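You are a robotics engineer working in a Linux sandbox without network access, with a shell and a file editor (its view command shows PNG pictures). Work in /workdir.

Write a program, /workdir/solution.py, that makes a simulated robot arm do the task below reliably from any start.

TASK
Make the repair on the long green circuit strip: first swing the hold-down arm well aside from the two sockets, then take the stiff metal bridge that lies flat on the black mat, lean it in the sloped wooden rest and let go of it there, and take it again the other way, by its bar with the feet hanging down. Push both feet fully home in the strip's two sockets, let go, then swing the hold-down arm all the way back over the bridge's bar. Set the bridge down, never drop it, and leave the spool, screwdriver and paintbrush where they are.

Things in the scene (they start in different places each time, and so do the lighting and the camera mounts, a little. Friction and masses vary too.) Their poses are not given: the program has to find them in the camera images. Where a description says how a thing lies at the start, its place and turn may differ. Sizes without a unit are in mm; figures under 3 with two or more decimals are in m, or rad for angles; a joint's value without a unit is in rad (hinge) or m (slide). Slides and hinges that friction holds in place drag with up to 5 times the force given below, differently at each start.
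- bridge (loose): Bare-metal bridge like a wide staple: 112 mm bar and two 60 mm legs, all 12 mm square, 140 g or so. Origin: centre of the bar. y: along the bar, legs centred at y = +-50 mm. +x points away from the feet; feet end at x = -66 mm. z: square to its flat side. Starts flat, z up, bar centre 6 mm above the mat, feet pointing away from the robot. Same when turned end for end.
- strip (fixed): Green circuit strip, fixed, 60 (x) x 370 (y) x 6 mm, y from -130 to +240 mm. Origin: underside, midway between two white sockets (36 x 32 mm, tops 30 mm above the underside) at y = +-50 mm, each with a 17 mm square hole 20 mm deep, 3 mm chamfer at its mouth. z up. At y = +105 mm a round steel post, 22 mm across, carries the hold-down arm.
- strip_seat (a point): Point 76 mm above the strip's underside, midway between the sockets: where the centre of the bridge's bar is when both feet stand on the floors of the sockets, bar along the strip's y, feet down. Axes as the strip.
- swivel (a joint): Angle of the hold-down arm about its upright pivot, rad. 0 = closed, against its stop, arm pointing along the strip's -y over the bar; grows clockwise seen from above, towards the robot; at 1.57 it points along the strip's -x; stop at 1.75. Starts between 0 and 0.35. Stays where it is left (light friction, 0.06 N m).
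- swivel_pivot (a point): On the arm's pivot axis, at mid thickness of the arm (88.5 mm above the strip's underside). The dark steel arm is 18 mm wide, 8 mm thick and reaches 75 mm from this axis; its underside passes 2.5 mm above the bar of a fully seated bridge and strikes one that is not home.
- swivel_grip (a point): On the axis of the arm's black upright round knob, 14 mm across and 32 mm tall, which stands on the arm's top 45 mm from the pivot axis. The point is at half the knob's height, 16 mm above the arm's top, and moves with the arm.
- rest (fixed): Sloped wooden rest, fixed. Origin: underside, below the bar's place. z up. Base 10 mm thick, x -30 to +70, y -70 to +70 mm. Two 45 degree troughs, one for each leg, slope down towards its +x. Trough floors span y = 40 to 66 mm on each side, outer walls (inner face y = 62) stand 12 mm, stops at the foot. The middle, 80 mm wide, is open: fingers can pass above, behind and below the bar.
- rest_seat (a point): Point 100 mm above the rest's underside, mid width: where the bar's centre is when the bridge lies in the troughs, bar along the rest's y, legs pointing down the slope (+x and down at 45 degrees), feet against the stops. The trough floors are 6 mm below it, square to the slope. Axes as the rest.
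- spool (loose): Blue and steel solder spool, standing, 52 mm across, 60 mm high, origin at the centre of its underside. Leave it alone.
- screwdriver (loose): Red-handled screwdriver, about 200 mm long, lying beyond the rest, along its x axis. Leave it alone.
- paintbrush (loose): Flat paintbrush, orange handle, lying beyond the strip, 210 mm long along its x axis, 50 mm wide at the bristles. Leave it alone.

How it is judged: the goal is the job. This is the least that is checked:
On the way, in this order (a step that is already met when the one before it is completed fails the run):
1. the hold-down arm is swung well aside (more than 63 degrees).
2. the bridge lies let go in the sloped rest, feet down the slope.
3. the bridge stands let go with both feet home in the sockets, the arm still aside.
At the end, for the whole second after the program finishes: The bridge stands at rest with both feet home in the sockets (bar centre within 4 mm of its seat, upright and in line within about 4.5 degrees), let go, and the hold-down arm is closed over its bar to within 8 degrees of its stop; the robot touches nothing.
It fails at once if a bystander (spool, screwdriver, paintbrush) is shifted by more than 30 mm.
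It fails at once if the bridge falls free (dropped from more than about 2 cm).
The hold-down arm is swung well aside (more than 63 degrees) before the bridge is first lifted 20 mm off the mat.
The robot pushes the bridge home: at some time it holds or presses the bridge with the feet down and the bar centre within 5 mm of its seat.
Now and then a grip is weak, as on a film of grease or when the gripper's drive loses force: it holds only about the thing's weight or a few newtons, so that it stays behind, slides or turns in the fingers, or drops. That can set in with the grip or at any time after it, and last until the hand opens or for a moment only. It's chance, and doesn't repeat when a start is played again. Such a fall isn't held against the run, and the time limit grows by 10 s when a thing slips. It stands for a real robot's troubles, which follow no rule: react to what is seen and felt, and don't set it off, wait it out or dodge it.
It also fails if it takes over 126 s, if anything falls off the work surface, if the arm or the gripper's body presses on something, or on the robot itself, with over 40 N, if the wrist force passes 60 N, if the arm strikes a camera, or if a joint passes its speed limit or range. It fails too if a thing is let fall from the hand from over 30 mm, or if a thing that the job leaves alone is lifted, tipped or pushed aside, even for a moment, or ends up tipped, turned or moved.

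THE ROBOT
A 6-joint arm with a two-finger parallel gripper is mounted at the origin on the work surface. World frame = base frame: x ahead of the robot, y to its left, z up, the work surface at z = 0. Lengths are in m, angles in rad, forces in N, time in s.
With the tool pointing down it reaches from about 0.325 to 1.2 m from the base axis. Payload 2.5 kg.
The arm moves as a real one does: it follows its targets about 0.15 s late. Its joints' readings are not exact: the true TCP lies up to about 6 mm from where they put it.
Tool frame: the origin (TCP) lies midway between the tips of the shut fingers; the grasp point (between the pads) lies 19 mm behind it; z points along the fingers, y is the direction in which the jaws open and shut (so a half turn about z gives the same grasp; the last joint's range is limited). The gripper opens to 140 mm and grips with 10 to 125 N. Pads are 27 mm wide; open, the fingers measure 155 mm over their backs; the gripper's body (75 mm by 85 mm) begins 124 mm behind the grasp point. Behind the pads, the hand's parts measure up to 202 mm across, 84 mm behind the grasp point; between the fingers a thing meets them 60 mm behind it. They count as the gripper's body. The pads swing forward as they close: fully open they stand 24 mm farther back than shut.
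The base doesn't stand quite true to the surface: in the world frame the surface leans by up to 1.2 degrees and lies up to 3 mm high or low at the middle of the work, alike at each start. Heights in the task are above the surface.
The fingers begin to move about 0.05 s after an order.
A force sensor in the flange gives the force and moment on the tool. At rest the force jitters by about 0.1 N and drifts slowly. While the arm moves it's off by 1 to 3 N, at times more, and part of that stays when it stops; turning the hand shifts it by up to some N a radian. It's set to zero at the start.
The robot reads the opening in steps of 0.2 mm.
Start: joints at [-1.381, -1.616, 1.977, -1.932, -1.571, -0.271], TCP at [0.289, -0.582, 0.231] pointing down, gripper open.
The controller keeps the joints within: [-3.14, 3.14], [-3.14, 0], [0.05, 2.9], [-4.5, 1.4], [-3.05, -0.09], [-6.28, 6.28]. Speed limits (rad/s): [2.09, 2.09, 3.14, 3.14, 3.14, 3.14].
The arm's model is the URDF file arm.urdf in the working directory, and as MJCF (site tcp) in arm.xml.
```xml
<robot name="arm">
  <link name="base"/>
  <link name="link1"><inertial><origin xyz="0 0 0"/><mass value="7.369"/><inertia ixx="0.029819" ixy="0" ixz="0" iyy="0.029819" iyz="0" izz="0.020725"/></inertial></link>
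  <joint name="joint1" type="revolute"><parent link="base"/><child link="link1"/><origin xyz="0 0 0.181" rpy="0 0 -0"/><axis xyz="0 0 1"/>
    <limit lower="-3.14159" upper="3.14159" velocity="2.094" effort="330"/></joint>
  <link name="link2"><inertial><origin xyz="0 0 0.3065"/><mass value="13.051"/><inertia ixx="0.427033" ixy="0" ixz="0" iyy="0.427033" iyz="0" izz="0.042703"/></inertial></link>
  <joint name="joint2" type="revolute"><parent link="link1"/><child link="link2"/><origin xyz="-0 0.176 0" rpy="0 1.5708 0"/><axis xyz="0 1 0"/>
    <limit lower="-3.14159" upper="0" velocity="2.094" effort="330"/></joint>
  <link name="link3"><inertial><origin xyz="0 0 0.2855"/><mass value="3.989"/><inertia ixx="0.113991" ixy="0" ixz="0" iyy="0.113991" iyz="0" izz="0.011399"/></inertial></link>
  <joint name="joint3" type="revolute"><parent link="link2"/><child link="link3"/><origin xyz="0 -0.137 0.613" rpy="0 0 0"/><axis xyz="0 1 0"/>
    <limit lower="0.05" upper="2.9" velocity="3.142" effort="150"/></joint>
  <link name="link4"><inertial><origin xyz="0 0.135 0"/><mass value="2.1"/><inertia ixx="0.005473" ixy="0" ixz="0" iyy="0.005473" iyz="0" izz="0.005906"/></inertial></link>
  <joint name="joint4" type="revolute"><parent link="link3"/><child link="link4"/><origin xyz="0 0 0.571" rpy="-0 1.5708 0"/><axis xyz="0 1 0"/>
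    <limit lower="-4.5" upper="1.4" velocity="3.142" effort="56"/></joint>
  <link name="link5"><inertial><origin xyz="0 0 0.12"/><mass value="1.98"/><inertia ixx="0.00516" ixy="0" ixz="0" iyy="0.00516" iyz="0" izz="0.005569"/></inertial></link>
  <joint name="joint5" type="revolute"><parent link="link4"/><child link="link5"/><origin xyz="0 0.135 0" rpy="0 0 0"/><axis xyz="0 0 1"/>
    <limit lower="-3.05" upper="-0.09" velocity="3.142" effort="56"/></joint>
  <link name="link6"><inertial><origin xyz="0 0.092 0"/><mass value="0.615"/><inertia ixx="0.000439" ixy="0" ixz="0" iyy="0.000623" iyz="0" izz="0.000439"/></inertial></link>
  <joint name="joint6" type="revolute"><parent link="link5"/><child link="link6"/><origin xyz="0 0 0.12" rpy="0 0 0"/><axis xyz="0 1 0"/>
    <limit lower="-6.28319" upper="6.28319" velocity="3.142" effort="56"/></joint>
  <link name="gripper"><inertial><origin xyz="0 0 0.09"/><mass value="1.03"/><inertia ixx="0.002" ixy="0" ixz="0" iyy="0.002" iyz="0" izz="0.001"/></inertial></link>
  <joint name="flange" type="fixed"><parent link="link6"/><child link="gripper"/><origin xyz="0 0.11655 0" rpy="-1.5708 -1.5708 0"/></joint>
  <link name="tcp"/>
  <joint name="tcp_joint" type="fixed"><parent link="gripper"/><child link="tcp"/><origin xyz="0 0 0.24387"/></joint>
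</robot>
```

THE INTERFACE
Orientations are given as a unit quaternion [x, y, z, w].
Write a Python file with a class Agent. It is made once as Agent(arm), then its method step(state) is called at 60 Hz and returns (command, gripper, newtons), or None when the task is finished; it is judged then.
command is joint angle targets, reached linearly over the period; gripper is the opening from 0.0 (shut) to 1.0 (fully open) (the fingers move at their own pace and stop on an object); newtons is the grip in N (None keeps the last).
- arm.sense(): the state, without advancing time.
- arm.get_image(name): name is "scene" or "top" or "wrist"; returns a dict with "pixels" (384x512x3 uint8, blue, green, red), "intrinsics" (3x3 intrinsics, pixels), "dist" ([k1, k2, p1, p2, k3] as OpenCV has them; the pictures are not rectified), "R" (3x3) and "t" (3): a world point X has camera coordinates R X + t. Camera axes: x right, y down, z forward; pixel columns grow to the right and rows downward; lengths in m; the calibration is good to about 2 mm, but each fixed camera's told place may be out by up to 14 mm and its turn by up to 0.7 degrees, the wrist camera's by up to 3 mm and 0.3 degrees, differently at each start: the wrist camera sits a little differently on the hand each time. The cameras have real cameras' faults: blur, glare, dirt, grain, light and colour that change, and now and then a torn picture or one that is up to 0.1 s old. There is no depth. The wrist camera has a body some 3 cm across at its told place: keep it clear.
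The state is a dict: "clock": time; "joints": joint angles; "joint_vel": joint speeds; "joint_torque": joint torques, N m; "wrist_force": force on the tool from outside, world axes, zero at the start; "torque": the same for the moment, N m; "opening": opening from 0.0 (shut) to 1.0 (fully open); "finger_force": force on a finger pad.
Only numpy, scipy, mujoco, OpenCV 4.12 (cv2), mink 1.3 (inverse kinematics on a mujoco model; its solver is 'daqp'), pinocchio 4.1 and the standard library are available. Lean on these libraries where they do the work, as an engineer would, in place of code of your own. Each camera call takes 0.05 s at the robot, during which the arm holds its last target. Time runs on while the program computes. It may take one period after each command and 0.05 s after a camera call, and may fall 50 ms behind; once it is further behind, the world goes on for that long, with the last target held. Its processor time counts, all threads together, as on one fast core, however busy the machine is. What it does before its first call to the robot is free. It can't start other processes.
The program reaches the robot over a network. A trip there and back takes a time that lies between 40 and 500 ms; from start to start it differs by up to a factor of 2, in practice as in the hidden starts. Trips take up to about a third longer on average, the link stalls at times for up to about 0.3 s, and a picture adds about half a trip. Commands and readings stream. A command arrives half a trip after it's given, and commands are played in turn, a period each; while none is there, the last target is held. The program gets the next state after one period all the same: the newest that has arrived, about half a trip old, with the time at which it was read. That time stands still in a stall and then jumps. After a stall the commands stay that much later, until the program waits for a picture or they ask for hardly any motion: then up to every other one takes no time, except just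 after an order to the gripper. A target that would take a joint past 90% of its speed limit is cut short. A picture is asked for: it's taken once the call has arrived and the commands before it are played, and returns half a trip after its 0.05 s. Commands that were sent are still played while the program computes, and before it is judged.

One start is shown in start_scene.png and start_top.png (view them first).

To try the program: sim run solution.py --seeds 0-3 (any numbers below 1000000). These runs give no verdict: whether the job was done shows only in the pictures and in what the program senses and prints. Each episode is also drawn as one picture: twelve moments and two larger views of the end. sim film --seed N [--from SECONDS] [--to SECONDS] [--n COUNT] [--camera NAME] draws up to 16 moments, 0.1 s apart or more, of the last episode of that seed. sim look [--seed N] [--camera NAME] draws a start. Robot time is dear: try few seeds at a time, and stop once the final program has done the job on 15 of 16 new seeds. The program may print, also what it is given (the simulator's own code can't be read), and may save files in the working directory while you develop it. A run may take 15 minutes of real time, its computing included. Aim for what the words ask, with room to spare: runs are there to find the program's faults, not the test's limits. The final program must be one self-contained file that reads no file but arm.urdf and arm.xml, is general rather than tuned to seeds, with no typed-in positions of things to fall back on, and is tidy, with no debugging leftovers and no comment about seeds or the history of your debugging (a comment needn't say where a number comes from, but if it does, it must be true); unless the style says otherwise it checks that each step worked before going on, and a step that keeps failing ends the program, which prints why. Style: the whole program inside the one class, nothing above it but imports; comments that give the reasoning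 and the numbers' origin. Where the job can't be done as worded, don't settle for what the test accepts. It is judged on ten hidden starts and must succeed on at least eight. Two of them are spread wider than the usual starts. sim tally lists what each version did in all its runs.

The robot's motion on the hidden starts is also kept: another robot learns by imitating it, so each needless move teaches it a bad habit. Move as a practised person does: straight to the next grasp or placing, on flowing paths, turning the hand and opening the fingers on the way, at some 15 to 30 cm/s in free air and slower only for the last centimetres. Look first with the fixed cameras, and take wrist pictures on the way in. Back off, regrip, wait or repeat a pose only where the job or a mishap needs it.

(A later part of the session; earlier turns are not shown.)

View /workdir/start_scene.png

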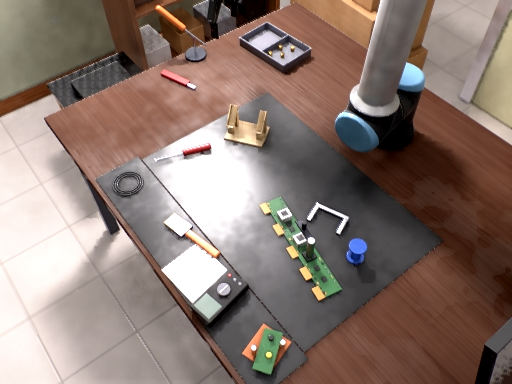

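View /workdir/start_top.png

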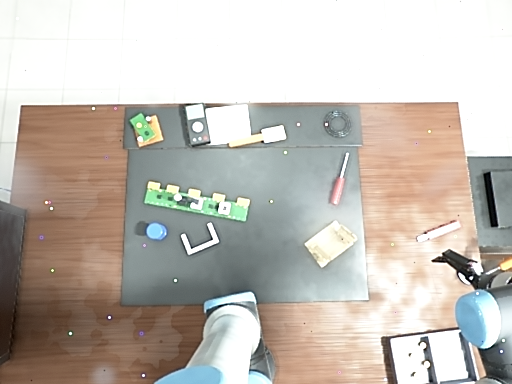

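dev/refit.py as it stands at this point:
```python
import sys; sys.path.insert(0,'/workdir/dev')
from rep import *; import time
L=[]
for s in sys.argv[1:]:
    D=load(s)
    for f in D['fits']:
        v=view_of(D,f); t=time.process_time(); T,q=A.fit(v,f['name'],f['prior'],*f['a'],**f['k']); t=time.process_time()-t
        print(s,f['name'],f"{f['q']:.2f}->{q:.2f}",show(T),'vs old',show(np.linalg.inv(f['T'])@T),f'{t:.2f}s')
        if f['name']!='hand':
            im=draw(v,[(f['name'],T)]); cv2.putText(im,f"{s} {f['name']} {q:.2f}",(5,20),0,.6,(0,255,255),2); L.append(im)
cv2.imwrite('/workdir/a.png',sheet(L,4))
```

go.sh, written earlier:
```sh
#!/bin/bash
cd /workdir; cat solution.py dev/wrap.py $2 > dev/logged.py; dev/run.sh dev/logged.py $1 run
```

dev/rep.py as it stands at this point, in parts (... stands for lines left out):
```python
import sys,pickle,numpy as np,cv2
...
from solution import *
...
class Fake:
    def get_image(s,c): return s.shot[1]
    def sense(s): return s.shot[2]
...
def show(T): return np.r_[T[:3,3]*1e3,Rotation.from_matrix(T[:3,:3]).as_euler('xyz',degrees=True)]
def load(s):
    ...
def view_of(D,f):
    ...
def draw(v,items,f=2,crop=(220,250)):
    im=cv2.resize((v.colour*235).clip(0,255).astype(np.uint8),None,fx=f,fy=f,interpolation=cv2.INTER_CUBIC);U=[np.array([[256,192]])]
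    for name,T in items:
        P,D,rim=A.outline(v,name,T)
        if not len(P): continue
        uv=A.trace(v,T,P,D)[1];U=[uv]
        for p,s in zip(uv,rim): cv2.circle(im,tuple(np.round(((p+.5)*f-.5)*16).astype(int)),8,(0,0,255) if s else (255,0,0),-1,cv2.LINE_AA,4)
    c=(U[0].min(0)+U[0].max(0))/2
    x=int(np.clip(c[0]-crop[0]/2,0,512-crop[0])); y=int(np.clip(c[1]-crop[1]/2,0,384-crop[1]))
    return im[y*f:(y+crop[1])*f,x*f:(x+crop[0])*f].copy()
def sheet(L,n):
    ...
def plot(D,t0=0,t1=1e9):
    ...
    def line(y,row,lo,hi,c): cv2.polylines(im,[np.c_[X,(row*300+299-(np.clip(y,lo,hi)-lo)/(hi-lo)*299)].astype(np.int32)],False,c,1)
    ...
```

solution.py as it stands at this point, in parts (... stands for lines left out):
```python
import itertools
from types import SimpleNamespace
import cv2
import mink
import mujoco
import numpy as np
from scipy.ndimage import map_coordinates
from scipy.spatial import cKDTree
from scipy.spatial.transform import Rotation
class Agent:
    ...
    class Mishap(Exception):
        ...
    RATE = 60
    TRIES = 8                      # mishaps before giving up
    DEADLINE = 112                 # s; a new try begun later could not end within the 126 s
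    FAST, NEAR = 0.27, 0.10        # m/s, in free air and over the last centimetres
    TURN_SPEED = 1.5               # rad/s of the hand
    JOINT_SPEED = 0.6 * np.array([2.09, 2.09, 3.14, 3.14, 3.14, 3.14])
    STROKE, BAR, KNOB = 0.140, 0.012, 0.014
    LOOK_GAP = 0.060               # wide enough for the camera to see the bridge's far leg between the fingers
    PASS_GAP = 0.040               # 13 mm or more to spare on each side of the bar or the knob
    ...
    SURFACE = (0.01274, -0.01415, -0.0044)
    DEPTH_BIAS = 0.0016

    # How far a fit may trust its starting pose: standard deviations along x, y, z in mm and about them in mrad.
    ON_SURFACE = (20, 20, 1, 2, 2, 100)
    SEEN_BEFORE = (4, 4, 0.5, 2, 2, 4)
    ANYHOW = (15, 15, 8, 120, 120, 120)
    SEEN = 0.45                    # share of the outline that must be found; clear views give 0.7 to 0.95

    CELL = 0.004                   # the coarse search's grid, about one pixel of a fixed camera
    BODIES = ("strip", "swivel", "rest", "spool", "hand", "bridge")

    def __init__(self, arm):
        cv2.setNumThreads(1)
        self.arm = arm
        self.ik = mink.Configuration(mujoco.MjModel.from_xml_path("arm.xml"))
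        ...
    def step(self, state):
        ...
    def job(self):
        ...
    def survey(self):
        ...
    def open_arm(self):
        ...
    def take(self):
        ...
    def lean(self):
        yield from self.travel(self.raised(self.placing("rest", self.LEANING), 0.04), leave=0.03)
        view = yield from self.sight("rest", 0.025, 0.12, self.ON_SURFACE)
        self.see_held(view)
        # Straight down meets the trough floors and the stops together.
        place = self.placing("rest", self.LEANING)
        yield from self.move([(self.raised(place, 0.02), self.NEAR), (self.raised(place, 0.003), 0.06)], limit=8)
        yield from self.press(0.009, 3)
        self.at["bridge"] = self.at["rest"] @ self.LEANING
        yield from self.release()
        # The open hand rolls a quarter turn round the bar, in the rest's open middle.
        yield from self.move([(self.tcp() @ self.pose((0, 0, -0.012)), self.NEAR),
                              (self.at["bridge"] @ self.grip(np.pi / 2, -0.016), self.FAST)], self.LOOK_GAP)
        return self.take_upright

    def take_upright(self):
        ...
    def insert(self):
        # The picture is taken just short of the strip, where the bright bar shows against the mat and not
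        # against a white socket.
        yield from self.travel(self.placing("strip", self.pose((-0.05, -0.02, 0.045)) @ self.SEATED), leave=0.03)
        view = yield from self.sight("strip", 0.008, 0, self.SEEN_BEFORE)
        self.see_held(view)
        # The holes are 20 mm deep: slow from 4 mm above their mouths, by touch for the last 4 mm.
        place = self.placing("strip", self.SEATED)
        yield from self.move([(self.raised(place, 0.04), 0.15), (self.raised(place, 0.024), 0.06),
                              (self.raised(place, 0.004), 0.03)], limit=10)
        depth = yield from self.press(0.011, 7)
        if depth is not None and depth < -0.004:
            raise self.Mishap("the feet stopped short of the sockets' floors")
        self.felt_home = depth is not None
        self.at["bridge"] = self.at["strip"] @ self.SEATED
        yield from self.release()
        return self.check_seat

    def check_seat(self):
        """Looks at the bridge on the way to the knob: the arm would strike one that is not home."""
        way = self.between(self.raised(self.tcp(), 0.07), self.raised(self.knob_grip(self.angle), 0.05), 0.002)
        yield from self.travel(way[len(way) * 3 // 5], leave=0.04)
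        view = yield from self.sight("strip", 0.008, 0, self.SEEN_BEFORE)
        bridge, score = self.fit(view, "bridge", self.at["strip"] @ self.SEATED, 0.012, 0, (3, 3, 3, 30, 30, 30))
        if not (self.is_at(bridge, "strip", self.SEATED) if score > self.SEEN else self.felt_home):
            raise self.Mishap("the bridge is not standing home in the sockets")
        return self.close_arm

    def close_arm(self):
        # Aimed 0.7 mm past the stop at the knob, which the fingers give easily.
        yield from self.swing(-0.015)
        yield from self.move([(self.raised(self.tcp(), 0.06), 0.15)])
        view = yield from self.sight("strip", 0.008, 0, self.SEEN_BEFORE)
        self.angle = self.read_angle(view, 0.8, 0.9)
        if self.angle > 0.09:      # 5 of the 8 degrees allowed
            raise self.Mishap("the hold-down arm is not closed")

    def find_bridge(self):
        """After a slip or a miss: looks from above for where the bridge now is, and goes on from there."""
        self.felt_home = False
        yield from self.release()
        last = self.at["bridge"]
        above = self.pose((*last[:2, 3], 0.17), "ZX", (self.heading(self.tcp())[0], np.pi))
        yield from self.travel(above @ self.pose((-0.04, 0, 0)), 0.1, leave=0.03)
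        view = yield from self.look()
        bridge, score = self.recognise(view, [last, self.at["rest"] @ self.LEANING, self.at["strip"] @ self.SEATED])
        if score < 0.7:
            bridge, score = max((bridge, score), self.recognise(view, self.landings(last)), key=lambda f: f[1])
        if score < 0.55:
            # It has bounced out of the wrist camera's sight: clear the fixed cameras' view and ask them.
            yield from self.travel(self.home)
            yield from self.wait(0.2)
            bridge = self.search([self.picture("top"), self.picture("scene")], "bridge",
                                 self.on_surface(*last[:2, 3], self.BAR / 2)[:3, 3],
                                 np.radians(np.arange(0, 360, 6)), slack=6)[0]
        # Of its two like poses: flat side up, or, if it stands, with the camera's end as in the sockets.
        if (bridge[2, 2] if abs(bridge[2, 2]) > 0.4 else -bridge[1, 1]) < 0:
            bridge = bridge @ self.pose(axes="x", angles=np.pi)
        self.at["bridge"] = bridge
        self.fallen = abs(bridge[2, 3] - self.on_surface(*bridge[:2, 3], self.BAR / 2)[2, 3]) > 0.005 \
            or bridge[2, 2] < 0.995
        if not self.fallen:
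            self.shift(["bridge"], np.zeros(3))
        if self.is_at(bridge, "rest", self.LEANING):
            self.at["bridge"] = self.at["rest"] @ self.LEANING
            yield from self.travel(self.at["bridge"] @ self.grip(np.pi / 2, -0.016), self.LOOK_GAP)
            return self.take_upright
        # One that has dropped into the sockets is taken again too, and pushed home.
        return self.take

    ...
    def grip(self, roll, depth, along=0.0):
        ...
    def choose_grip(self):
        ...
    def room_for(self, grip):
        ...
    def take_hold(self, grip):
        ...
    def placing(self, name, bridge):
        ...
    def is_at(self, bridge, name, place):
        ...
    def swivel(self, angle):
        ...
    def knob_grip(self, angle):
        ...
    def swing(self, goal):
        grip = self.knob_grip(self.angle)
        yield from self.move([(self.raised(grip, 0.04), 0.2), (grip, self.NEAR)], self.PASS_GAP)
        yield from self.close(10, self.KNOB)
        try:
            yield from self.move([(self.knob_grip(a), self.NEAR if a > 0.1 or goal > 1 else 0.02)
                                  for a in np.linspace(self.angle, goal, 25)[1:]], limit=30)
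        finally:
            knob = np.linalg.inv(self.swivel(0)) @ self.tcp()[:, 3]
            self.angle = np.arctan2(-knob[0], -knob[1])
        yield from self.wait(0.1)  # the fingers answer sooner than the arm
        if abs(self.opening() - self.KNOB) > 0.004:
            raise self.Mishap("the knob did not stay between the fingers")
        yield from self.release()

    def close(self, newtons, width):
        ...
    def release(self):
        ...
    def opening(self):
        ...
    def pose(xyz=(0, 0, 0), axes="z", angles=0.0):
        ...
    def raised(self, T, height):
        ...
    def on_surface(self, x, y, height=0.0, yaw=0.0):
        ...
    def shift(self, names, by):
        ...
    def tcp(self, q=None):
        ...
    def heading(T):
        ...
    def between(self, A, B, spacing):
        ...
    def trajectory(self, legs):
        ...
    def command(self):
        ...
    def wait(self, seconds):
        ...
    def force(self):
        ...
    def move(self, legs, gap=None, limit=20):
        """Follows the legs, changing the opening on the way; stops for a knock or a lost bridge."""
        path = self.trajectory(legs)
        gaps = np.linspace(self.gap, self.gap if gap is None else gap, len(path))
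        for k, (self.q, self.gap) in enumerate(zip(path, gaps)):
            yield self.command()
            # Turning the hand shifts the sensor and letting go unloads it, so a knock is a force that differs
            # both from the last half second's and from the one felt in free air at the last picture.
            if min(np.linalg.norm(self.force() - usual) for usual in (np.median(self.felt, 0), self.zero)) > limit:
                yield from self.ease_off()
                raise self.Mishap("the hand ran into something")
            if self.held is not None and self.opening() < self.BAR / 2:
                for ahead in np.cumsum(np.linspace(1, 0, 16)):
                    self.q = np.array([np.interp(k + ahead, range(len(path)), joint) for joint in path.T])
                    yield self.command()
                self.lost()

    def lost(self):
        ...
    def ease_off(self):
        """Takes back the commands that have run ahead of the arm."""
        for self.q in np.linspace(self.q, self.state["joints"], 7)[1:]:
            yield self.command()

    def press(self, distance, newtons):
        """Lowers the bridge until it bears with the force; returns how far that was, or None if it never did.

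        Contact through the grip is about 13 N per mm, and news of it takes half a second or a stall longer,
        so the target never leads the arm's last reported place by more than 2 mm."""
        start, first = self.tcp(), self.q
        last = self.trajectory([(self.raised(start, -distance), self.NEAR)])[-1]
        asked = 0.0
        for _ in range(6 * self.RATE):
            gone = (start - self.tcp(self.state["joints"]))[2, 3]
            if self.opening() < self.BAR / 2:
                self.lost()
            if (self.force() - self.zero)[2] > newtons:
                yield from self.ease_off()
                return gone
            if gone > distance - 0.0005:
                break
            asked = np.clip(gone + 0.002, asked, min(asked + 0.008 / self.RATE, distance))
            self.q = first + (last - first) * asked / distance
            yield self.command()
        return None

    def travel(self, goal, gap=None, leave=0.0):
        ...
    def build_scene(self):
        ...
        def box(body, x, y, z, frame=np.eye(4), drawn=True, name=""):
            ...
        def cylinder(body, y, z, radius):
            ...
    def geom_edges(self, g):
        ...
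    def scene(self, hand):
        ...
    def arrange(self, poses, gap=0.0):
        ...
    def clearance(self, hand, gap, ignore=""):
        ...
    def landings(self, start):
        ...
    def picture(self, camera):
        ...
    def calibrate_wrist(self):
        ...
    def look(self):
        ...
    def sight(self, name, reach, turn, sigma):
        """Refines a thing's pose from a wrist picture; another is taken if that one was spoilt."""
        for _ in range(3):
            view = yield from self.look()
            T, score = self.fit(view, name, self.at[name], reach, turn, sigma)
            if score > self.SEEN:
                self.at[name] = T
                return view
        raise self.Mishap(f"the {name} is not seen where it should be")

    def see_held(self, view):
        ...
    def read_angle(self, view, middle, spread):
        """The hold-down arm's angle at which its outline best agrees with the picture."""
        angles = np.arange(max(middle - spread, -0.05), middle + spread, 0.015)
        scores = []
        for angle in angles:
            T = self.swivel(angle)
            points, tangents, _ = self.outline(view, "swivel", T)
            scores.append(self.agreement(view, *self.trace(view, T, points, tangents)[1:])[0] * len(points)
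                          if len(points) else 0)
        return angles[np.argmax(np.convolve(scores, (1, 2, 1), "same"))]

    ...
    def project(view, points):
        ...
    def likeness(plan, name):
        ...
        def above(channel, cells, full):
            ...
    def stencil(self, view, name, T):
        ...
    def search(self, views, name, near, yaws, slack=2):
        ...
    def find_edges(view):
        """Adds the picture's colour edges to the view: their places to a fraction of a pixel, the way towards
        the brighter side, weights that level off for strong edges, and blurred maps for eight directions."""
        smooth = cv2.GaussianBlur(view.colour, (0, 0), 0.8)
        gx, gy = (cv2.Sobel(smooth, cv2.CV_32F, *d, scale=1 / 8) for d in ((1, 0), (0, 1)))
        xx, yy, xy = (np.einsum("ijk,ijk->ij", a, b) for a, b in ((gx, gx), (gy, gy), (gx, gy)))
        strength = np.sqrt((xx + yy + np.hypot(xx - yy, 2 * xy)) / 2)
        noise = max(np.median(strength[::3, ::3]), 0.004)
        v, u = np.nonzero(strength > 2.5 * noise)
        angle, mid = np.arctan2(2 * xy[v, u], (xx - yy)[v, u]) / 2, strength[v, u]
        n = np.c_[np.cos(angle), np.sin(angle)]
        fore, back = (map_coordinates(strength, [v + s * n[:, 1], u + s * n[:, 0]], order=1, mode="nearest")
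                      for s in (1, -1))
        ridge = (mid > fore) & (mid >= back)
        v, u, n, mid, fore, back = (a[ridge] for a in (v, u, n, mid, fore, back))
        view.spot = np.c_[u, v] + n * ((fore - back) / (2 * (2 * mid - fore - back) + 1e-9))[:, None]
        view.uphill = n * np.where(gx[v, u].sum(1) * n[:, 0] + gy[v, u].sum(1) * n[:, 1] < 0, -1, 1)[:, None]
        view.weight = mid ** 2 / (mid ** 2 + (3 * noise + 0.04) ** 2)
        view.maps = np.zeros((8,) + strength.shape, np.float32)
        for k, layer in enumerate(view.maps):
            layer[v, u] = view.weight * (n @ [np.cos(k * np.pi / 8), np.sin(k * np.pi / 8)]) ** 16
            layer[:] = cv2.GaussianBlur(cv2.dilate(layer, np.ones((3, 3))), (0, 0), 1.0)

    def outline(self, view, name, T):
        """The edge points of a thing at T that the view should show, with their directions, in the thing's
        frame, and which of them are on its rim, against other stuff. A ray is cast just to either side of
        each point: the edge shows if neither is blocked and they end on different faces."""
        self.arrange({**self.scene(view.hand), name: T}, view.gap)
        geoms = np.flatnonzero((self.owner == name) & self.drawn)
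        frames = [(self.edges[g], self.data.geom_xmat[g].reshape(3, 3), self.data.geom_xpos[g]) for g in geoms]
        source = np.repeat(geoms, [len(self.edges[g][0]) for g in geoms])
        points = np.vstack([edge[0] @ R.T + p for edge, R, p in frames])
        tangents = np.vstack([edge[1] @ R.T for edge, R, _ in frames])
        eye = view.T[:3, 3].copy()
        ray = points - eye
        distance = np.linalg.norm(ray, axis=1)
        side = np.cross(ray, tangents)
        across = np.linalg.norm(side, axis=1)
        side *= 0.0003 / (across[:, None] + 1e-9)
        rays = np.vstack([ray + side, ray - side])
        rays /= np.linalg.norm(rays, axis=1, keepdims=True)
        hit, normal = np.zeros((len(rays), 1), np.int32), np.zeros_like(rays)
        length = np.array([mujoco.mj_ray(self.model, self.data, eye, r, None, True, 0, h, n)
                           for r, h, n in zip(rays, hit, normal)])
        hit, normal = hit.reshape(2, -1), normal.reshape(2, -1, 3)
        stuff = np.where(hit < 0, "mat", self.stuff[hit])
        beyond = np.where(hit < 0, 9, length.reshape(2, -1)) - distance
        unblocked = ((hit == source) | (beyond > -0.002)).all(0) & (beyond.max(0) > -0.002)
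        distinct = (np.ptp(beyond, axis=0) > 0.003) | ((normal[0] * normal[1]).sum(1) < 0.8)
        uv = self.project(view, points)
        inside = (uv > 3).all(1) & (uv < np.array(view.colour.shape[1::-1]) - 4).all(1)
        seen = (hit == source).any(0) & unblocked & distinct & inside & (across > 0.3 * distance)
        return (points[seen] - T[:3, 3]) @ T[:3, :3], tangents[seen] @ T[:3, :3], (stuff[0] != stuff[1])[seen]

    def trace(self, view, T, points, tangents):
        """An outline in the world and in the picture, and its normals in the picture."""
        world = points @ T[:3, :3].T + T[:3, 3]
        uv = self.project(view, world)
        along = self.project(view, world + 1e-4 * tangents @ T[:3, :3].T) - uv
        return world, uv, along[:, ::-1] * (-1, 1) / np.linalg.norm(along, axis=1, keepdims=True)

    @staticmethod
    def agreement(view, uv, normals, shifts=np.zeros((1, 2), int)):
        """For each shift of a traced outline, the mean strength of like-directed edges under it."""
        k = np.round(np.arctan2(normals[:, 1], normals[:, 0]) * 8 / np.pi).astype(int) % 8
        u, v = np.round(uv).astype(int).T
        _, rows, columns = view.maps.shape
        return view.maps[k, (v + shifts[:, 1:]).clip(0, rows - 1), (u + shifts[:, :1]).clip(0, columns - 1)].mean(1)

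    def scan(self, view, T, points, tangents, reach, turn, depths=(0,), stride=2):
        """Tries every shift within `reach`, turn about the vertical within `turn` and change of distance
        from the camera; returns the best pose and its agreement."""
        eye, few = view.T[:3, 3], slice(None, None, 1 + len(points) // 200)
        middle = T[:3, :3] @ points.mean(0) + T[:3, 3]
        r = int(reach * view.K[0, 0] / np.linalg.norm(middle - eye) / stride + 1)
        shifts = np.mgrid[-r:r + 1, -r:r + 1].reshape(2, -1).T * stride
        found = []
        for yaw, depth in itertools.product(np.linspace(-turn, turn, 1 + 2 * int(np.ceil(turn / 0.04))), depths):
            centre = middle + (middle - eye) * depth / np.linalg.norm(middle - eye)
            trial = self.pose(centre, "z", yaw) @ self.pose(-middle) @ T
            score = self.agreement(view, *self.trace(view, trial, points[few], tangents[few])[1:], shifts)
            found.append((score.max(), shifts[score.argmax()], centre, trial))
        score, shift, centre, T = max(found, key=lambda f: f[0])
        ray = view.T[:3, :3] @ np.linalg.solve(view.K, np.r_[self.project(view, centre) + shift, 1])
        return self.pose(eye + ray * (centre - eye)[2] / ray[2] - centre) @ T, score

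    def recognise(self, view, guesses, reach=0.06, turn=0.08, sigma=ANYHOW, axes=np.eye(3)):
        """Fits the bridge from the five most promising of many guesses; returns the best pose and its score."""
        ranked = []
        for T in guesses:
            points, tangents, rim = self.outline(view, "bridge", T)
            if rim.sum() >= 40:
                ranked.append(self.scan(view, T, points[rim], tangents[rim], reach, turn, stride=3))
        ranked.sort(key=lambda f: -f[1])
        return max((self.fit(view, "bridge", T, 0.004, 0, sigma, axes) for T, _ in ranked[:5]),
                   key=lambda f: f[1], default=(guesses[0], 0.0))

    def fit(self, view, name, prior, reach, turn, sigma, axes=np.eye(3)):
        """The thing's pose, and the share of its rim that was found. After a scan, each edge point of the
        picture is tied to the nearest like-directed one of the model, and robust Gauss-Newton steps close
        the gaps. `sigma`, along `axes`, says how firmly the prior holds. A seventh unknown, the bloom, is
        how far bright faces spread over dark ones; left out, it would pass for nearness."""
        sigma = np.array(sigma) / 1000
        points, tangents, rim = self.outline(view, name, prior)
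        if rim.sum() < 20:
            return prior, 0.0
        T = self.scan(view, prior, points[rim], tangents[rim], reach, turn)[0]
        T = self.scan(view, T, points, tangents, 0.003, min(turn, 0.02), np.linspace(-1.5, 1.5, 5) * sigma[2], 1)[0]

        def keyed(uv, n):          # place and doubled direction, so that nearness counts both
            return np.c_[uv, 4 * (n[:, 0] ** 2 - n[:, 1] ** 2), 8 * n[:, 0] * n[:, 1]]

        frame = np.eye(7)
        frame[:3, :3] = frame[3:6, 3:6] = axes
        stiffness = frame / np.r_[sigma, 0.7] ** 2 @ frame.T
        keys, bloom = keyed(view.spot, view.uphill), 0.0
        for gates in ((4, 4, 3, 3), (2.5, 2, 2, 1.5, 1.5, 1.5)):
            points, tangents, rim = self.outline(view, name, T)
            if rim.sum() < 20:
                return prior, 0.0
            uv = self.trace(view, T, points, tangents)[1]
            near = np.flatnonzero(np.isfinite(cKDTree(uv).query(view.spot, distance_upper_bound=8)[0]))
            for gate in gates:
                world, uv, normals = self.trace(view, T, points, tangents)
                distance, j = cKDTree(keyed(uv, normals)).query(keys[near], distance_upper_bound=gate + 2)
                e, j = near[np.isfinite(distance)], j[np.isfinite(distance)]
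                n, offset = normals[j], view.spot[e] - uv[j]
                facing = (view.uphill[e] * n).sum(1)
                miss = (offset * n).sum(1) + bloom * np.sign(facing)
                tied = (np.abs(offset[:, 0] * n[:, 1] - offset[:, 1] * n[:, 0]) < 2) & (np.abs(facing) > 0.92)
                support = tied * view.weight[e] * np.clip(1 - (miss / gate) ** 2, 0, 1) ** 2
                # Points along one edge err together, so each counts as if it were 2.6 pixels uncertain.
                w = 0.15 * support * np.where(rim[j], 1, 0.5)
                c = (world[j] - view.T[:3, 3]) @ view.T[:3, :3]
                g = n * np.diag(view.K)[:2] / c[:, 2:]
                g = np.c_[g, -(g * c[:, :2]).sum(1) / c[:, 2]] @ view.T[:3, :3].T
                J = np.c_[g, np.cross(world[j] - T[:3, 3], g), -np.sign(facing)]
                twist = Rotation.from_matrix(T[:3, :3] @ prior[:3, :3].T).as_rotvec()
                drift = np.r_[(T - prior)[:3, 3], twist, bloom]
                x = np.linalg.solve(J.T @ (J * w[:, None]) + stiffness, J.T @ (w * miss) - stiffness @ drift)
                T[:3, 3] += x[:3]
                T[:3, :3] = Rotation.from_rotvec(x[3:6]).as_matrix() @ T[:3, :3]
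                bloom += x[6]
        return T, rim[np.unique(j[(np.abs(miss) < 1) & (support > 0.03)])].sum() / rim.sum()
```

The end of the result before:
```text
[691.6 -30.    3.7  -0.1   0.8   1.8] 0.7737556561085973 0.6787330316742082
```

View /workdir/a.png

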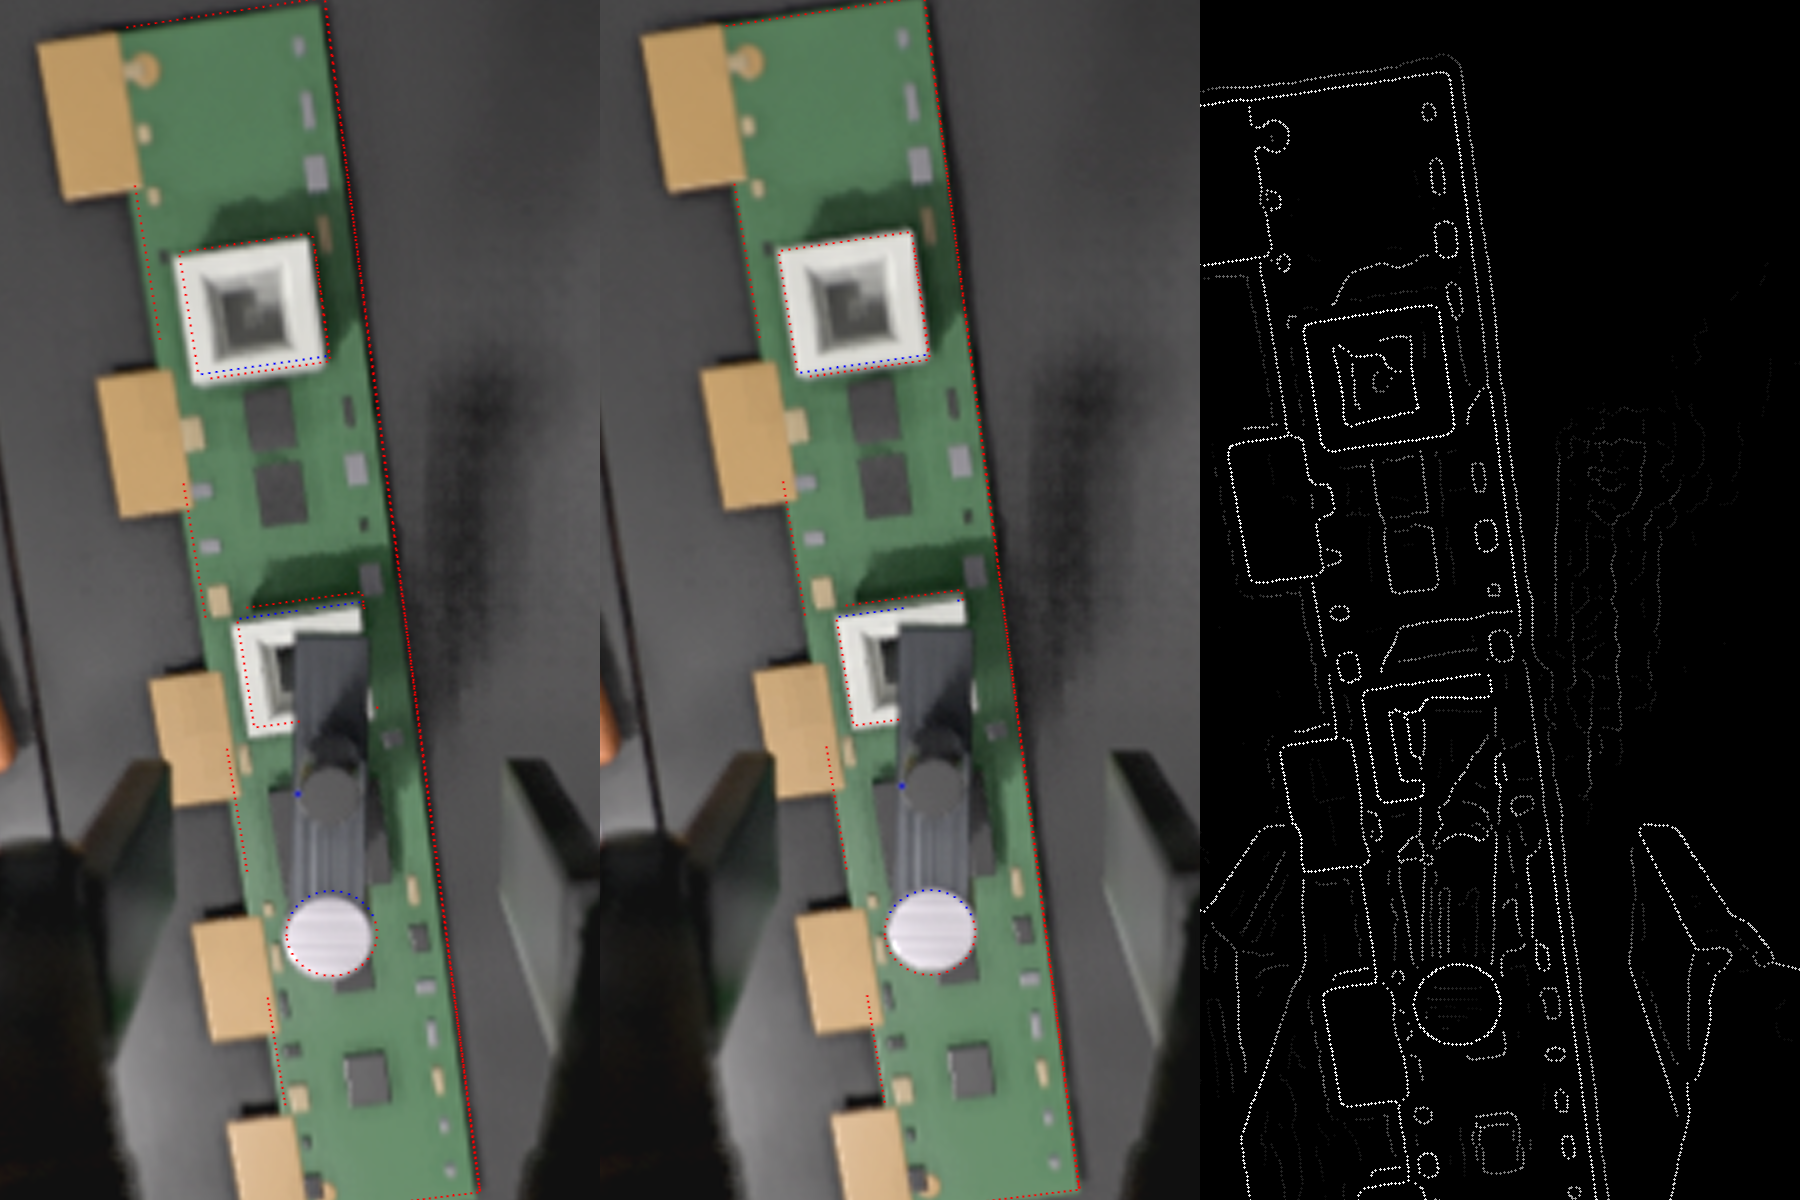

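```bash
cd /workdir; python - <<'E'
s=open('solution.py').read()
def rep(a,b):
    global s
    assert a in s,a
    s=s.replace(a,b)
rep('''    CELL = 0.004 ''','''    # Mixes of blue, green and red that fall from a thing to what is behind it. They tell its true rim from the
    # rim of its shadow. "strip" is the strip's white sockets and steel post, "board" its green part.
    TINT = {"board": (-0.45, 1, -0.45), "strip": (1, 0, 1), "rest": (-0.8, 0.5, 0.5), "bridge": (1, 1, 1)}

    CELL = 0.004 ''')
rep('''        view.uphill = n * np.where(gx[v, u].sum(1) * n[:, 0] + gy[v, u].sum(1) * n[:, 1] < 0, -1, 1)[:, None]
''','''        change = gx[v, u] * n[:, :1] + gy[v, u] * n[:, 1:]
        sign = np.where(change.sum(1, keepdims=True) < 0, -1, 1)
        view.uphill, view.change = n * sign, change * sign
''')
rep('''the way towards
        the brighter side, weights that level off for strong edges, and blurred maps for eight directions."""''','''the way to the
        brighter side and the change of colour that way, weights that level off for strong edges, and blurred
        maps for eight directions."""''')
rep('''        return (points[seen] - T[:3, 3]) @ T[:3, :3], tangents[seen] @ T[:3, :3], (stuff[0] != stuff[1])[seen]
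''','''        tangents[hit[0] == source] *= -1                       # so that the traced normals point outwards
        tint = np.array([self.TINT.get(name, (0, 0, 0)) for name in self.stuff])[source]
        return SimpleNamespace(points=(points[seen] - T[:3, 3]) @ T[:3, :3], tangents=tangents[seen] @ T[:3, :3],
                               rim=(stuff[0] != stuff[1])[seen], tint=tint[seen])
''')
rep('''    def trace(self, view, T, points, tangents):
        """An outline in the world and in the picture, and its normals in the picture."""
        world = points @ T[:3, :3].T + T[:3, 3]
        uv = self.project(view, world)
        along = self.project(view, world + 1e-4 * tangents @ T[:3, :3].T) - uv
''','''    def trace(self, view, T, outline, part=slice(None)):
        """An outline's points in the world and in the picture, and its normals in the picture."""
        world = outline.points[part] @ T[:3, :3].T + T[:3, 3]
        uv = self.project(view, world)
        along = self.project(view, world + 1e-4 * outline.tangents[part] @ T[:3, :3].T) - uv
''')
rep('''    def scan(self, view, T, points, tangents, reach, turn, depths=(0,), stride=2):
        """Tries every shift within `reach`, turn about the vertical within `turn` and change of distance
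        from the camera; returns the best pose and its agreement."""
        eye, few = view.T[:3, 3], slice(None, None, 1 + len(points) // 200)
        middle = T[:3, :3] @ points.mean(0) + T[:3, 3]
''','''    def scan(self, view, T, outline, reach, turn, depths=(0,), stride=2):
        """Tries every shift within `reach`, turn about the vertical within `turn` and change of distance
        from the camera; returns the best pose and its agreement. Coarse strides use only the rim."""
        part = np.flatnonzero(outline.rim | (stride == 1))
        eye, few = view.T[:3, 3], part[::1 + len(part) // 200]
        middle = T[:3, :3] @ outline.points[few].mean(0) + T[:3, 3]
''')
rep("self.trace(view, trial, points[few], tangents[few])","self.trace(view, trial, outline, few)")
rep('''            points, tangents, rim = self.outline(view, "bridge", T)
            if rim.sum() >= 40:
                ranked.append(self.scan(view, T, points[rim], tangents[rim], reach, turn, stride=3))''','''            outline = self.outline(view, "bridge", T)
            if outline.rim.sum() >= 40:
                ranked.append(self.scan(view, T, outline, reach, turn, stride=3))''')
rep('''        points, tangents, rim = self.outline(view, name, prior)
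        if rim.sum() < 20:
            return prior, 0.0
        T = self.scan(view, prior, points[rim], tangents[rim], reach, turn)[0]
        T = self.scan(view, T, points, tangents, 0.003,''','''        outline = self.outline(view, name, prior)
        if outline.rim.sum() < 20:
            return prior, 0.0
        T = self.scan(view, prior, outline, reach, turn)[0]
        T = self.scan(view, T, outline, 0.003,''')
rep('''            points, tangents, rim = self.outline(view, name, T)
            if rim.sum() < 20:
                return prior, 0.0
            uv = self.trace(view, T, points, tangents)[1]''','''            outline = self.outline(view, name, T)
            if outline.rim.sum() < 20:
                return prior, 0.0
            uv = self.trace(view, T, outline)[1]''')
rep("world, uv, normals = self.trace(view, T, points, tangents)","world, uv, normals = self.trace(view, T, outline)")
rep('''                w = 0.15 * support * np.where(rim[j], 1, 0.5)''','''                wrong_way = (view.change[e] * outline.tint[j]).sum(1) * facing > 0
                w = 0.15 * support * np.where(outline.rim[j], np.where(wrong_way, 0.15, 1), 0.5)''')
rep("return T, rim[np.unique(j[(np.abs(miss) < 1) & (support > 0.03)])].sum() / rim.sum()","return T, outline.rim[np.unique(j[(np.abs(miss) < 1) & (support > 0.03)])].sum() / outline.rim.sum()")
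rep('''            points, tangents, _ = self.outline(view, "swivel", T)
            scores.append(self.agreement(view, *self.trace(view, T, points, tangents)[1:])[0] * len(points)
                          if len(points) else 0)''','''            _, uv, normals = self.trace(view, T, self.outline(view, "swivel", T))
            scores.append(self.agreement(view, uv, normals)[0] * len(uv) if len(uv) else 0)''')
# guard
rep('''            # Turning the hand shifts the sensor and letting go unloads it, so a knock is a force that differs
            # both from the last half second's and from the one felt in free air at the last picture.
            if min(np.linalg.norm(self.force() - usual) for usual in (np.median(self.felt, 0), self.zero)) > limit:
''','''            # Turning the hand shifts the sensor and letting go unloads it, so a knock is a force that differs
            # both from the last half second's and from the one felt in free air at the last picture.
            # Readings still arriving from before the fingers opened say nothing about this move.
            knock = min(np.linalg.norm(self.force() - usual) for usual in (np.median(self.felt, 0), self.zero))
            if knock > limit and (self.gap == 0 or self.opening() > 0.03):
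''')
rep('''        # Aimed 0.7 mm past the stop at the knob, which the fingers give easily.
        yield from self.swing(-0.015)''','''        # Aimed at the stop itself: each millimetre past it would be 20 N at the knob.
        yield from self.swing(0.0)''')
rep('''        view = yield from self.sight("strip", 0.008, 0, self.SEEN_BEFORE)
        bridge, score = self.fit(view, "bridge", self.at["strip"] @ self.SEATED, 0.012''','''        view = yield from self.look()
        bridge, score = self.fit(view, "bridge", self.at["strip"] @ self.SEATED, 0.012''')
rep("(self.raised(place, 0.003), 0.06)], limit=8)\n        yield from self.press(0.009, 3)","(self.raised(place, 0.0035), 0.06)], limit=8)\n        yield from self.press(0.01, 3)")
rep('''        Contact through the grip is about 13 N per mm, and news of it takes half a second or a stall longer,
        so the target never leads the arm's last reported place by more than 2 mm."""''','''        Contact through the grip is 13 to 17 N per mm, and news of it takes half a second, or longer in a
        stall, so the target never leads the arm's last reported place by more than 1.7 mm."""''')
rep("gone + 0.002,","gone + 0.0017,")
rep("        yield from self.wait(0.1)  #","        yield from self.wait(0.15)  #")
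open('solution.py','w').write(s)
r=open('dev/rep.py').read()
r=r.replace("""        P,D,rim=A.outline(v,name,T)
        if not len(P): continue
        uv=A.trace(v,T,P,D)[1];U=[uv]""","""        o=A.outline(v,name,T); rim=o.rim
        if not len(rim): continue
        uv=A.trace(v,T,o)[1];U=[uv]""")
open('dev/rep.py','w').write(r)
E
python dev/refit.py 0 1 2 3
```

```text
0 hand 0.83->0.83 [ 289.  -581.2  232.1 -179.9    0.   -63.5] vs old [ 0. -0.  0. -0.  0.  0.] 0.02s
0 strip 0.79->0.79 [627.1  14.9   5.1  -0.4   0.7 -11.1] vs old [-0.  0.  0. -0. -0.  0.] 0.04s
0 bridge 0.75->0.75 [453.5  47.7  12.6   0.7  -0.5 145.3] vs old [-0.  0.  0. -0. -0. -0.] 0.03s
0 rest 0.89->0.89 [ 458.  -204.1    7.5    0.6    0.6   62.2] vs old [ 0. -0.  0. -0. -0. -0.] 0.05s
0 bridge 0.76->0.76 [ 460.6 -202.6  147.5   -1.2  -45.5 -119.6] vs old [ 0.  -0.1 -0.2 -0.1 -0.   0. ] 0.02s
0 bridge 0.20->0.29 [666.2  48.2  81.1  99.7 -89.3  65.3] vs old [-0.2  1.  -0.   0.1  0.  -0.1] 0.01s
0 bridge 0.72->0.72 [ 458.4 -205.8  105.6   -0.6  -46.9 -116.9] vs old [-0.7 -0.2 -1.1 -0.4 -2.8  0.2] 0.02s
0 bridge 0.72->0.72 [ 458.4 -205.8  105.6   -0.6  -46.9 -116.9] vs old [-0.7 -0.2 -1.1 -0.4 -2.8  0.2] 0.02s
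0 rest 0.60->0.58 [ 455.9 -206.7    7.2    0.6    0.6   62.2] vs old [-0.4  0.   0.5 -0.  -0.   0. ] 0.04s
0 bridge 0.78->0.79 [ 457.7 -205.5  107.1   -0.8  -45.5 -117.2] vs old [-0. -0.  0.  0. -0.  0.] 0.02s
0 strip 0.96->0.96 [626.7  14.7   5.2  -0.4   0.8 -11.1] vs old [ 0. -0. -0. -0. -0.  0.] 0.02s
0 bridge 0.86->0.85 [574.7   3.1 127.3 163.1 -89.7   6.7] vs old [-0.4 -0.2  0.   0.   0.   0.3] 0.02s
0 strip 0.91->0.91 [627.6  13.7   5.2  -0.4   0.7 -11. ] vs old [-0.  0.  0. -0.  0.  0.] 0.03s
0 bridge 0.61->0.61 [628.3  14.2  82.2 138.1 -89.2  31. ] vs old [-0.  -0.   0.   0.   0.1  0. ] 0.02s
0 strip 0.89->0.89 [626.7  14.5   5.3  -0.4   0.7 -11.1] vs old [ 0.  0.  0. -0.  0. -0.] 0.03s
1 hand 0.55->0.55 [ 291.6 -580.3  231.4 -180.     0.   -63.5] vs old [-0.  0.  0.  0.  0. -0.] 0.02s
1 strip 0.73->0.73 [601.8 177.    3.5  -0.1   0.8  10.4] vs old [ 0.  0.  0. -0. -0.  0.] 0.04s
1 bridge 0.75->0.75 [472.7  77.7  12.5   0.3  -0.8 172.7] vs old [ 0.  0.  0. -0. -0.  0.] 0.03s
1 rest 0.92->0.92 [ 493.4 -274.     6.2    0.4    0.7   51. ] vs old [-0.  0. -0. -0. -0.  0.] 0.05s
1 bridge 0.82->0.91 [ 497.5 -264.7  146.9   -0.8  -45.6 -131.7] vs old [ 0.1 -0.3 -0.6 -0.2 -0.1  0. ] 0.02s
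1 rest 0.60->0.60 [ 492.1 -275.1    7.9    0.4    0.7   51.1] vs old [-0. -0.  0.  0. -0. -0.] 0.04s
1 bridge 0.49->0.81 [ 493.7 -274.3  108.2   -0.4  -45.7 -128.6] vs old [ 0.3 -0.7  1.2  0.1  0.   0. ] 0.02s
1 strip 0.82->0.82 [601.7 177.4   3.5  -0.1   0.8  10.4] vs old [-0. -0. -0.  0. -0.  0.] 0.02s
1 bridge 0.90->0.89 [ 557.1  148.1  125.6 -170.8  -89.2    1.2] vs old [-0.2 -0.1 -0.   0.   0.   0.1] 0.02s
1 strip 0.86->0.86 [603.1 177.3   3.7  -0.1   0.8  10.4] vs old [ 0.  0. -0.  0. -0. -0.] 0.03s
1 bridge 0.69->0.70 [604.1 178.2  80.  173.9 -89.1  16.6] vs old [-0.3  0.1  0.1  0.1  0.1  0.1] 0.02s
1 strip 0.79->0.79 [601.4 176.8   3.6  -0.1   0.8  10.4] vs old [-0.  0.  0.  0.  0.  0.] 0.03s
2 hand 0.89->0.89 [ 288.7 -581.   231.5  179.9    0.   -63.7] vs old [-0.  0.  0. -0.  0.  0.] 0.02s
2 strip 0.80->0.80 [646.4  89.1   3.4  -0.3   0.7  -9.5] vs old [ 0.  -0.  -0.1 -0.  -0.   0. ] 0.04s
2 bridge 0.92->0.92 [470.1  33.3  12.1   0.6  -0.6 157.7] vs old [-0. -0.  0. -0.  0. -0.] 0.03s
2 rest 0.96->0.96 [ 615.  -222.8    5.     0.7    0.4   82.3] vs old [-0. -0. -0.  0. -0. -0.] 0.05s
2 bridge 0.88->0.88 [ 618.6 -219.7  143.9   -1.2  -45.2  -95.5] vs old [-0. -0. -0.  0.  0.  0.] 0.02s
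2 rest 0.73->0.73 [ 613.8 -224.6    6.1    0.7    0.4   82.3] vs old [ 0.  0. -0. -0.  0.  0.] 0.04s
2 bridge 0.65->0.67 [ 615.4 -223.7  106.5   -0.9  -45.4  -96.9] vs old [-0.1  0.1  0.8  0.3 -0.   0. ] 0.02s
2 strip 0.83->0.83 [646.6  89.6   3.6  -0.3   0.7  -9.5] vs old [-0. -0. -0.  0. -0.  0.] 0.02s
2 bridge 0.86->0.86 [595.4  76.2 125.1 166.2 -89.3   4.6] vs old [-0. -0.  0.  0.  0.  0.] 0.02s
2 strip 0.56->0.56 [646.8  89.    3.7  -0.3   0.7  -9.4] vs old [ 0. -0. -0.  0. -0.  0.] 0.03s
2 bridge 0.69->0.68 [648.1  90.   80.1 150.6 -89.   19.9] vs old [-0. -0. -0.  0. -0.  0.] 0.02s
2 strip 0.91->0.91 [646.1  89.    3.7  -0.3   0.7  -9.4] vs old [-0.  -0.  -0.1 -0.   0.   0. ] 0.03s
3 hand 0.91->0.91 [ 290.2 -582.6  233.1 -180.     0.   -63.6] vs old [ 0. -0.  0. -0.  0.  0.] 0.02s
3 strip 0.68->0.77 [691.6 -29.9   3.6  -0.1   0.8   1.8] vs old [ 1.9  1.6  0.3  0.  -0.  -0. ] 0.04s
3 bridge 0.88->0.88 [ 484.2  -68.    12.     0.2   -0.8 -173.3] vs old [ 0. -0. -0.  0. -0.  0.] 0.03s
3 rest 0.95->0.95 [ 474.4 -350.4    8.     0.6    0.6   66. ] vs old [-0. -0. -0.  0.  0.  0.] 0.05s
3 bridge 0.87->0.87 [ 478.2 -348.2  147.1   -1.4  -45.5 -113.5] vs old [-0. -0.  0.  0.  0. -0.] 0.02s
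3 rest 0.80->0.80 [ 472.2 -352.4    8.3    0.6    0.5   66. ] vs old [-0.  -0.   0.1 -0.  -0.   0. ] 0.04s
3 bridge 0.72->0.81 [ 473.8 -351.6  108.5   -0.8  -45.5 -113.3] vs old [-0.   0.2  1.  -0.1  0.   0. ] 0.02s
3 strip 0.75->0.75 [691.3 -29.9   3.3  -0.2   0.8   1.9] vs old [ 0. -0.  0.  0. -0. -0.] 0.03s
3 bridge 0.90->0.90 [642.1 -54.8 123.8 160.3 -89.3  21.9] vs old [ 0.3  0.1 -0.  -0.  -0.  -0.2] 0.02s
3 strip 0.62->0.62 [691.9 -30.6   3.5  -0.2   0.8   2. ] vs old [ 0.  0.  0.  0.  0. -0.] 0.03s
3 bridge 0.70->0.68 [692.9 -29.8  79.5 154.  -88.9  28. ] vs old [ 0.1  0.  -0.1  0.  -0.2  0. ] 0.02s
3 strip 0.91->0.91 [691.3 -30.    3.5  -0.2   0.8   1.8] vs old [ 0.  0.  0.  0.  0. -0.] 0.04s
```

```bash
cd /workdir; cat > dev/tab.py <<'E'
import sys; sys.path.insert(0,'/workdir/dev')
from rep import *
for s in sys.argv[1:]:
    D=load(s); out=f'{s:>4} '
    for f in D['fits']:
        d=show(np.linalg.inv(f['prior'])@f['T'])
        out+=f"{f['name'][0]}{f['q']:.2f}"+(f"({d[0]:.0f},{d[1]:.0f},{d[2]:.0f})" if f['name']=='bridge' else '')+' '
    out+=' | '+' '.join(m.split()[-1] for i,c,m in D['marks'] if 'press ' in m or 'angle' in m)
    # weak-grip signs: finger force or gap changing while commanded shut
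    t=np.array([l[0]['clock'] for l in D['log']]);g=np.array([l[1][1] for l in D['log']]);ff=np.array([l[0]['finger_force'] for l in D['log']]);N=np.array([l[1][2] for l in D['log']])
    shut=np.convolve(g==0,np.ones(45),'full')[:len(g)]>=45
    w=shut&(ff<.6*N)
    if w.any(): out+=f' WEAK {t[w][0]:.1f}-{t[w][-1]:.1f}'
    print(out)
E
dev/go.sh 4-11 | grep -v -E "FILE|drawn|printed"; python dev/tab.py 4 5 6 7 8 9 10 11
```

```text
seed 4: ran (34.94 s, 2.08 s of it while the program computed)
  peaks (forces smoothed over 0.04 s; joint_speed as a share of its limit): {'wrist_N': 28.41, 'joint_speed': 0.6}
seed 5: ran (37.78 s, 2.0 s of it while the program computed)
  peaks (forces smoothed over 0.04 s; joint_speed as a share of its limit): {'wrist_N': 23.46, 'joint_speed': 0.54}
seed 6: ran (36.69 s, 2.39 s of it while the program computed)
  peaks (forces smoothed over 0.04 s; joint_speed as a share of its limit): {'wrist_N': 25.89, 'joint_speed': 0.6}
seed 7: ran (37.64 s, 2.17 s of it while the program computed)
  peaks (forces smoothed over 0.04 s; joint_speed as a share of its limit): {'wrist_N': 33.75, 'joint_speed': 0.6}
seed 8: ran (67.91 s, 13.79 s of it while the program computed)
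  peaks (forces smoothed over 0.04 s; joint_speed as a share of its limit): {'wrist_N': 20.29, 'joint_speed': 0.6}
    23.0 s, take_upright: the fingers closed on nothing
    30.0 s, take: the fingers closed on nothing
    36.6 s, take: the fingers closed on nothing
    43.1 s, take: the fingers closed on nothing
    49.2 s, take: the fingers closed on nothing
    55.4 s, take: the fingers closed on nothing
    61.8 s, take: the fingers closed on nothing
    66.3 s, take: the fingers closed on nothing
    Giving up: the step keeps failing.
seed 9: ran (36.57 s, 1.8 s of it while the program computed)
  peaks (forces smoothed over 0.04 s; joint_speed as a share of its limit): {'wrist_N': 42.34, 'joint_speed': 0.6}
seed 10: ran (34.68 s, 1.91 s of it while the program computed)
  peaks (forces smoothed over 0.04 s; joint_speed as a share of its limit): {'wrist_N': 27.22, 'joint_speed': 0.6}
seed 11: ran (37.51 s, 1.96 s of it while the program computed)
  peaks (forces smoothed over 0.04 s; joint_speed as a share of its limit): {'wrist_N': 22.89, 'joint_speed': 0.59}
8 run
   4 h0.80 s0.76 b0.89(3,-2,0) r0.69 b0.80(1,-1,-0) r0.75 b0.94(0,1,0) s0.95 b0.92(-1,1,-0) b0.62(1,-0,1) s0.89  | 0.16 3.3 1.6 0.01 WEAK 21.8-21.8
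   5 h0.75 s0.77 b0.88(1,-1,0) r0.93 b0.92(1,-0,0) r0.60 b0.90(-0,0,0) s0.84 b0.93(-0,1,-0) b0.59(1,-1,0) s0.78  | 0.16 3.3 2.0 0.01
   6 h0.77 s0.73 b0.83(3,-6,1) r0.60 b0.64(1,-0,1) b0.56(-1,1,-0) b0.56(1,-2,-0) b0.75(-3,0,-1) b0.57(-0,-1,-1) b0.59(-1,-1,-1) r0.70 b0.85(0,-0,0) s0.89 b0.83(-0,0,-0) b0.46(1,1,2) s0.83  | -0.005 2.1 3.2 0.01
   7 h0.90 s0.69 b0.90(6,2,1) r0.63 b0.86(-0,1,1) r0.60 b0.85(0,-0,1) s0.79 b0.88(-1,0,1) b0.73(-0,0,1) s0.84  | 0.1 2.9 1.6 0.01
   8 h0.82 s0.82 b0.94(-4,0,0) r0.61 b0.65(1,-0,-1) b0.93(-2,-1,-1) b0.92(0,1,-1) b0.86(-5,-3,-1) b0.77(-1,1,0) b0.79(-0,1,1) r0.75 b0.30(-0,0,-2) b0.63(-3,-1,-1) b0.64(-3,-1,-1) b0.53(5,-2,1) b0.43(-3,0,2) b0.40(-0,-0,1) b0.11(1,0,-0) b0.48(-1,6,-1) b0.47(1,-20,8) b0.64(-2,-5,-1) b0.54(3,-9,7) b0.48(5,-2,-1) b0.20(0,1,-0) b0.56(-2,-1,-2) b0.55(-3,-1,-1) b0.52(-2,-3,-0) b0.52(-6,-11,14) b0.66(-2,0,-1) b0.66(-4,1,-3) b0.59(-8,-1,2) b0.68(-1,-1,1) b0.11(2,-1,-0) b0.18(-1,-2,0) b0.65(-4,1,-3) b0.48(-6,17,-20) b0.52(8,2,2) b0.48(2,-3,4) b0.48(-1,0,1) b0.75(5,0,-1) b0.78(12,-2,-0) b0.74(-1,-2,-0) b0.00(0,0,-0) b0.71(-2,9,0) b0.51(0,-0,-2) b0.49(2,-3,4) b0.66(-0,-3,2) b0.66(1,-2,2) b0.75(-1,-1,-0) b0.70(5,0,-0) b0.75(5,2,-1) b0.70(-2,15,1) b0.64(11,-0,0) b0.57(0,-3,3) b0.66(0,-0,-1) b0.84(5,2,-0) b0.84(5,2,-0) b0.80(8,-1,1) b0.64(-0,-4,2) b0.75(-3,9,0) b0.77(4,-0,-0) b0.47(2,-3,5) b0.60(-3,9,-0)  | 0.07 7.1
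   9 h0.83 s0.80 b0.83(-1,0,1) r0.85 b0.79(0,-0,1) r0.48 b0.30(-0,-0,-2) s0.79 b0.95(1,0,-0) b0.73(1,-0,0) s0.88  | 0.01 2.6 2.7 0.01 WEAK 22.5-22.6
  10 h0.86 s0.73 b0.79(3,2,0) r0.88 b0.87(0,-1,0) r0.72 b0.81(-0,1,0) s0.88 b0.93(-1,0,-0) b0.60(1,1,1) s0.84  | 0.205 3.4 2.7 -0.005
  11 h0.60 s0.82 b0.81(2,-4,-0) r0.65 b0.76(1,-0,-1) r0.72 b0.94(-0,0,0) s0.93 b0.86(-0,1,-0) b0.57(-1,-1,0) s0.90  | 0.235 0.7 3.2 0.01
```

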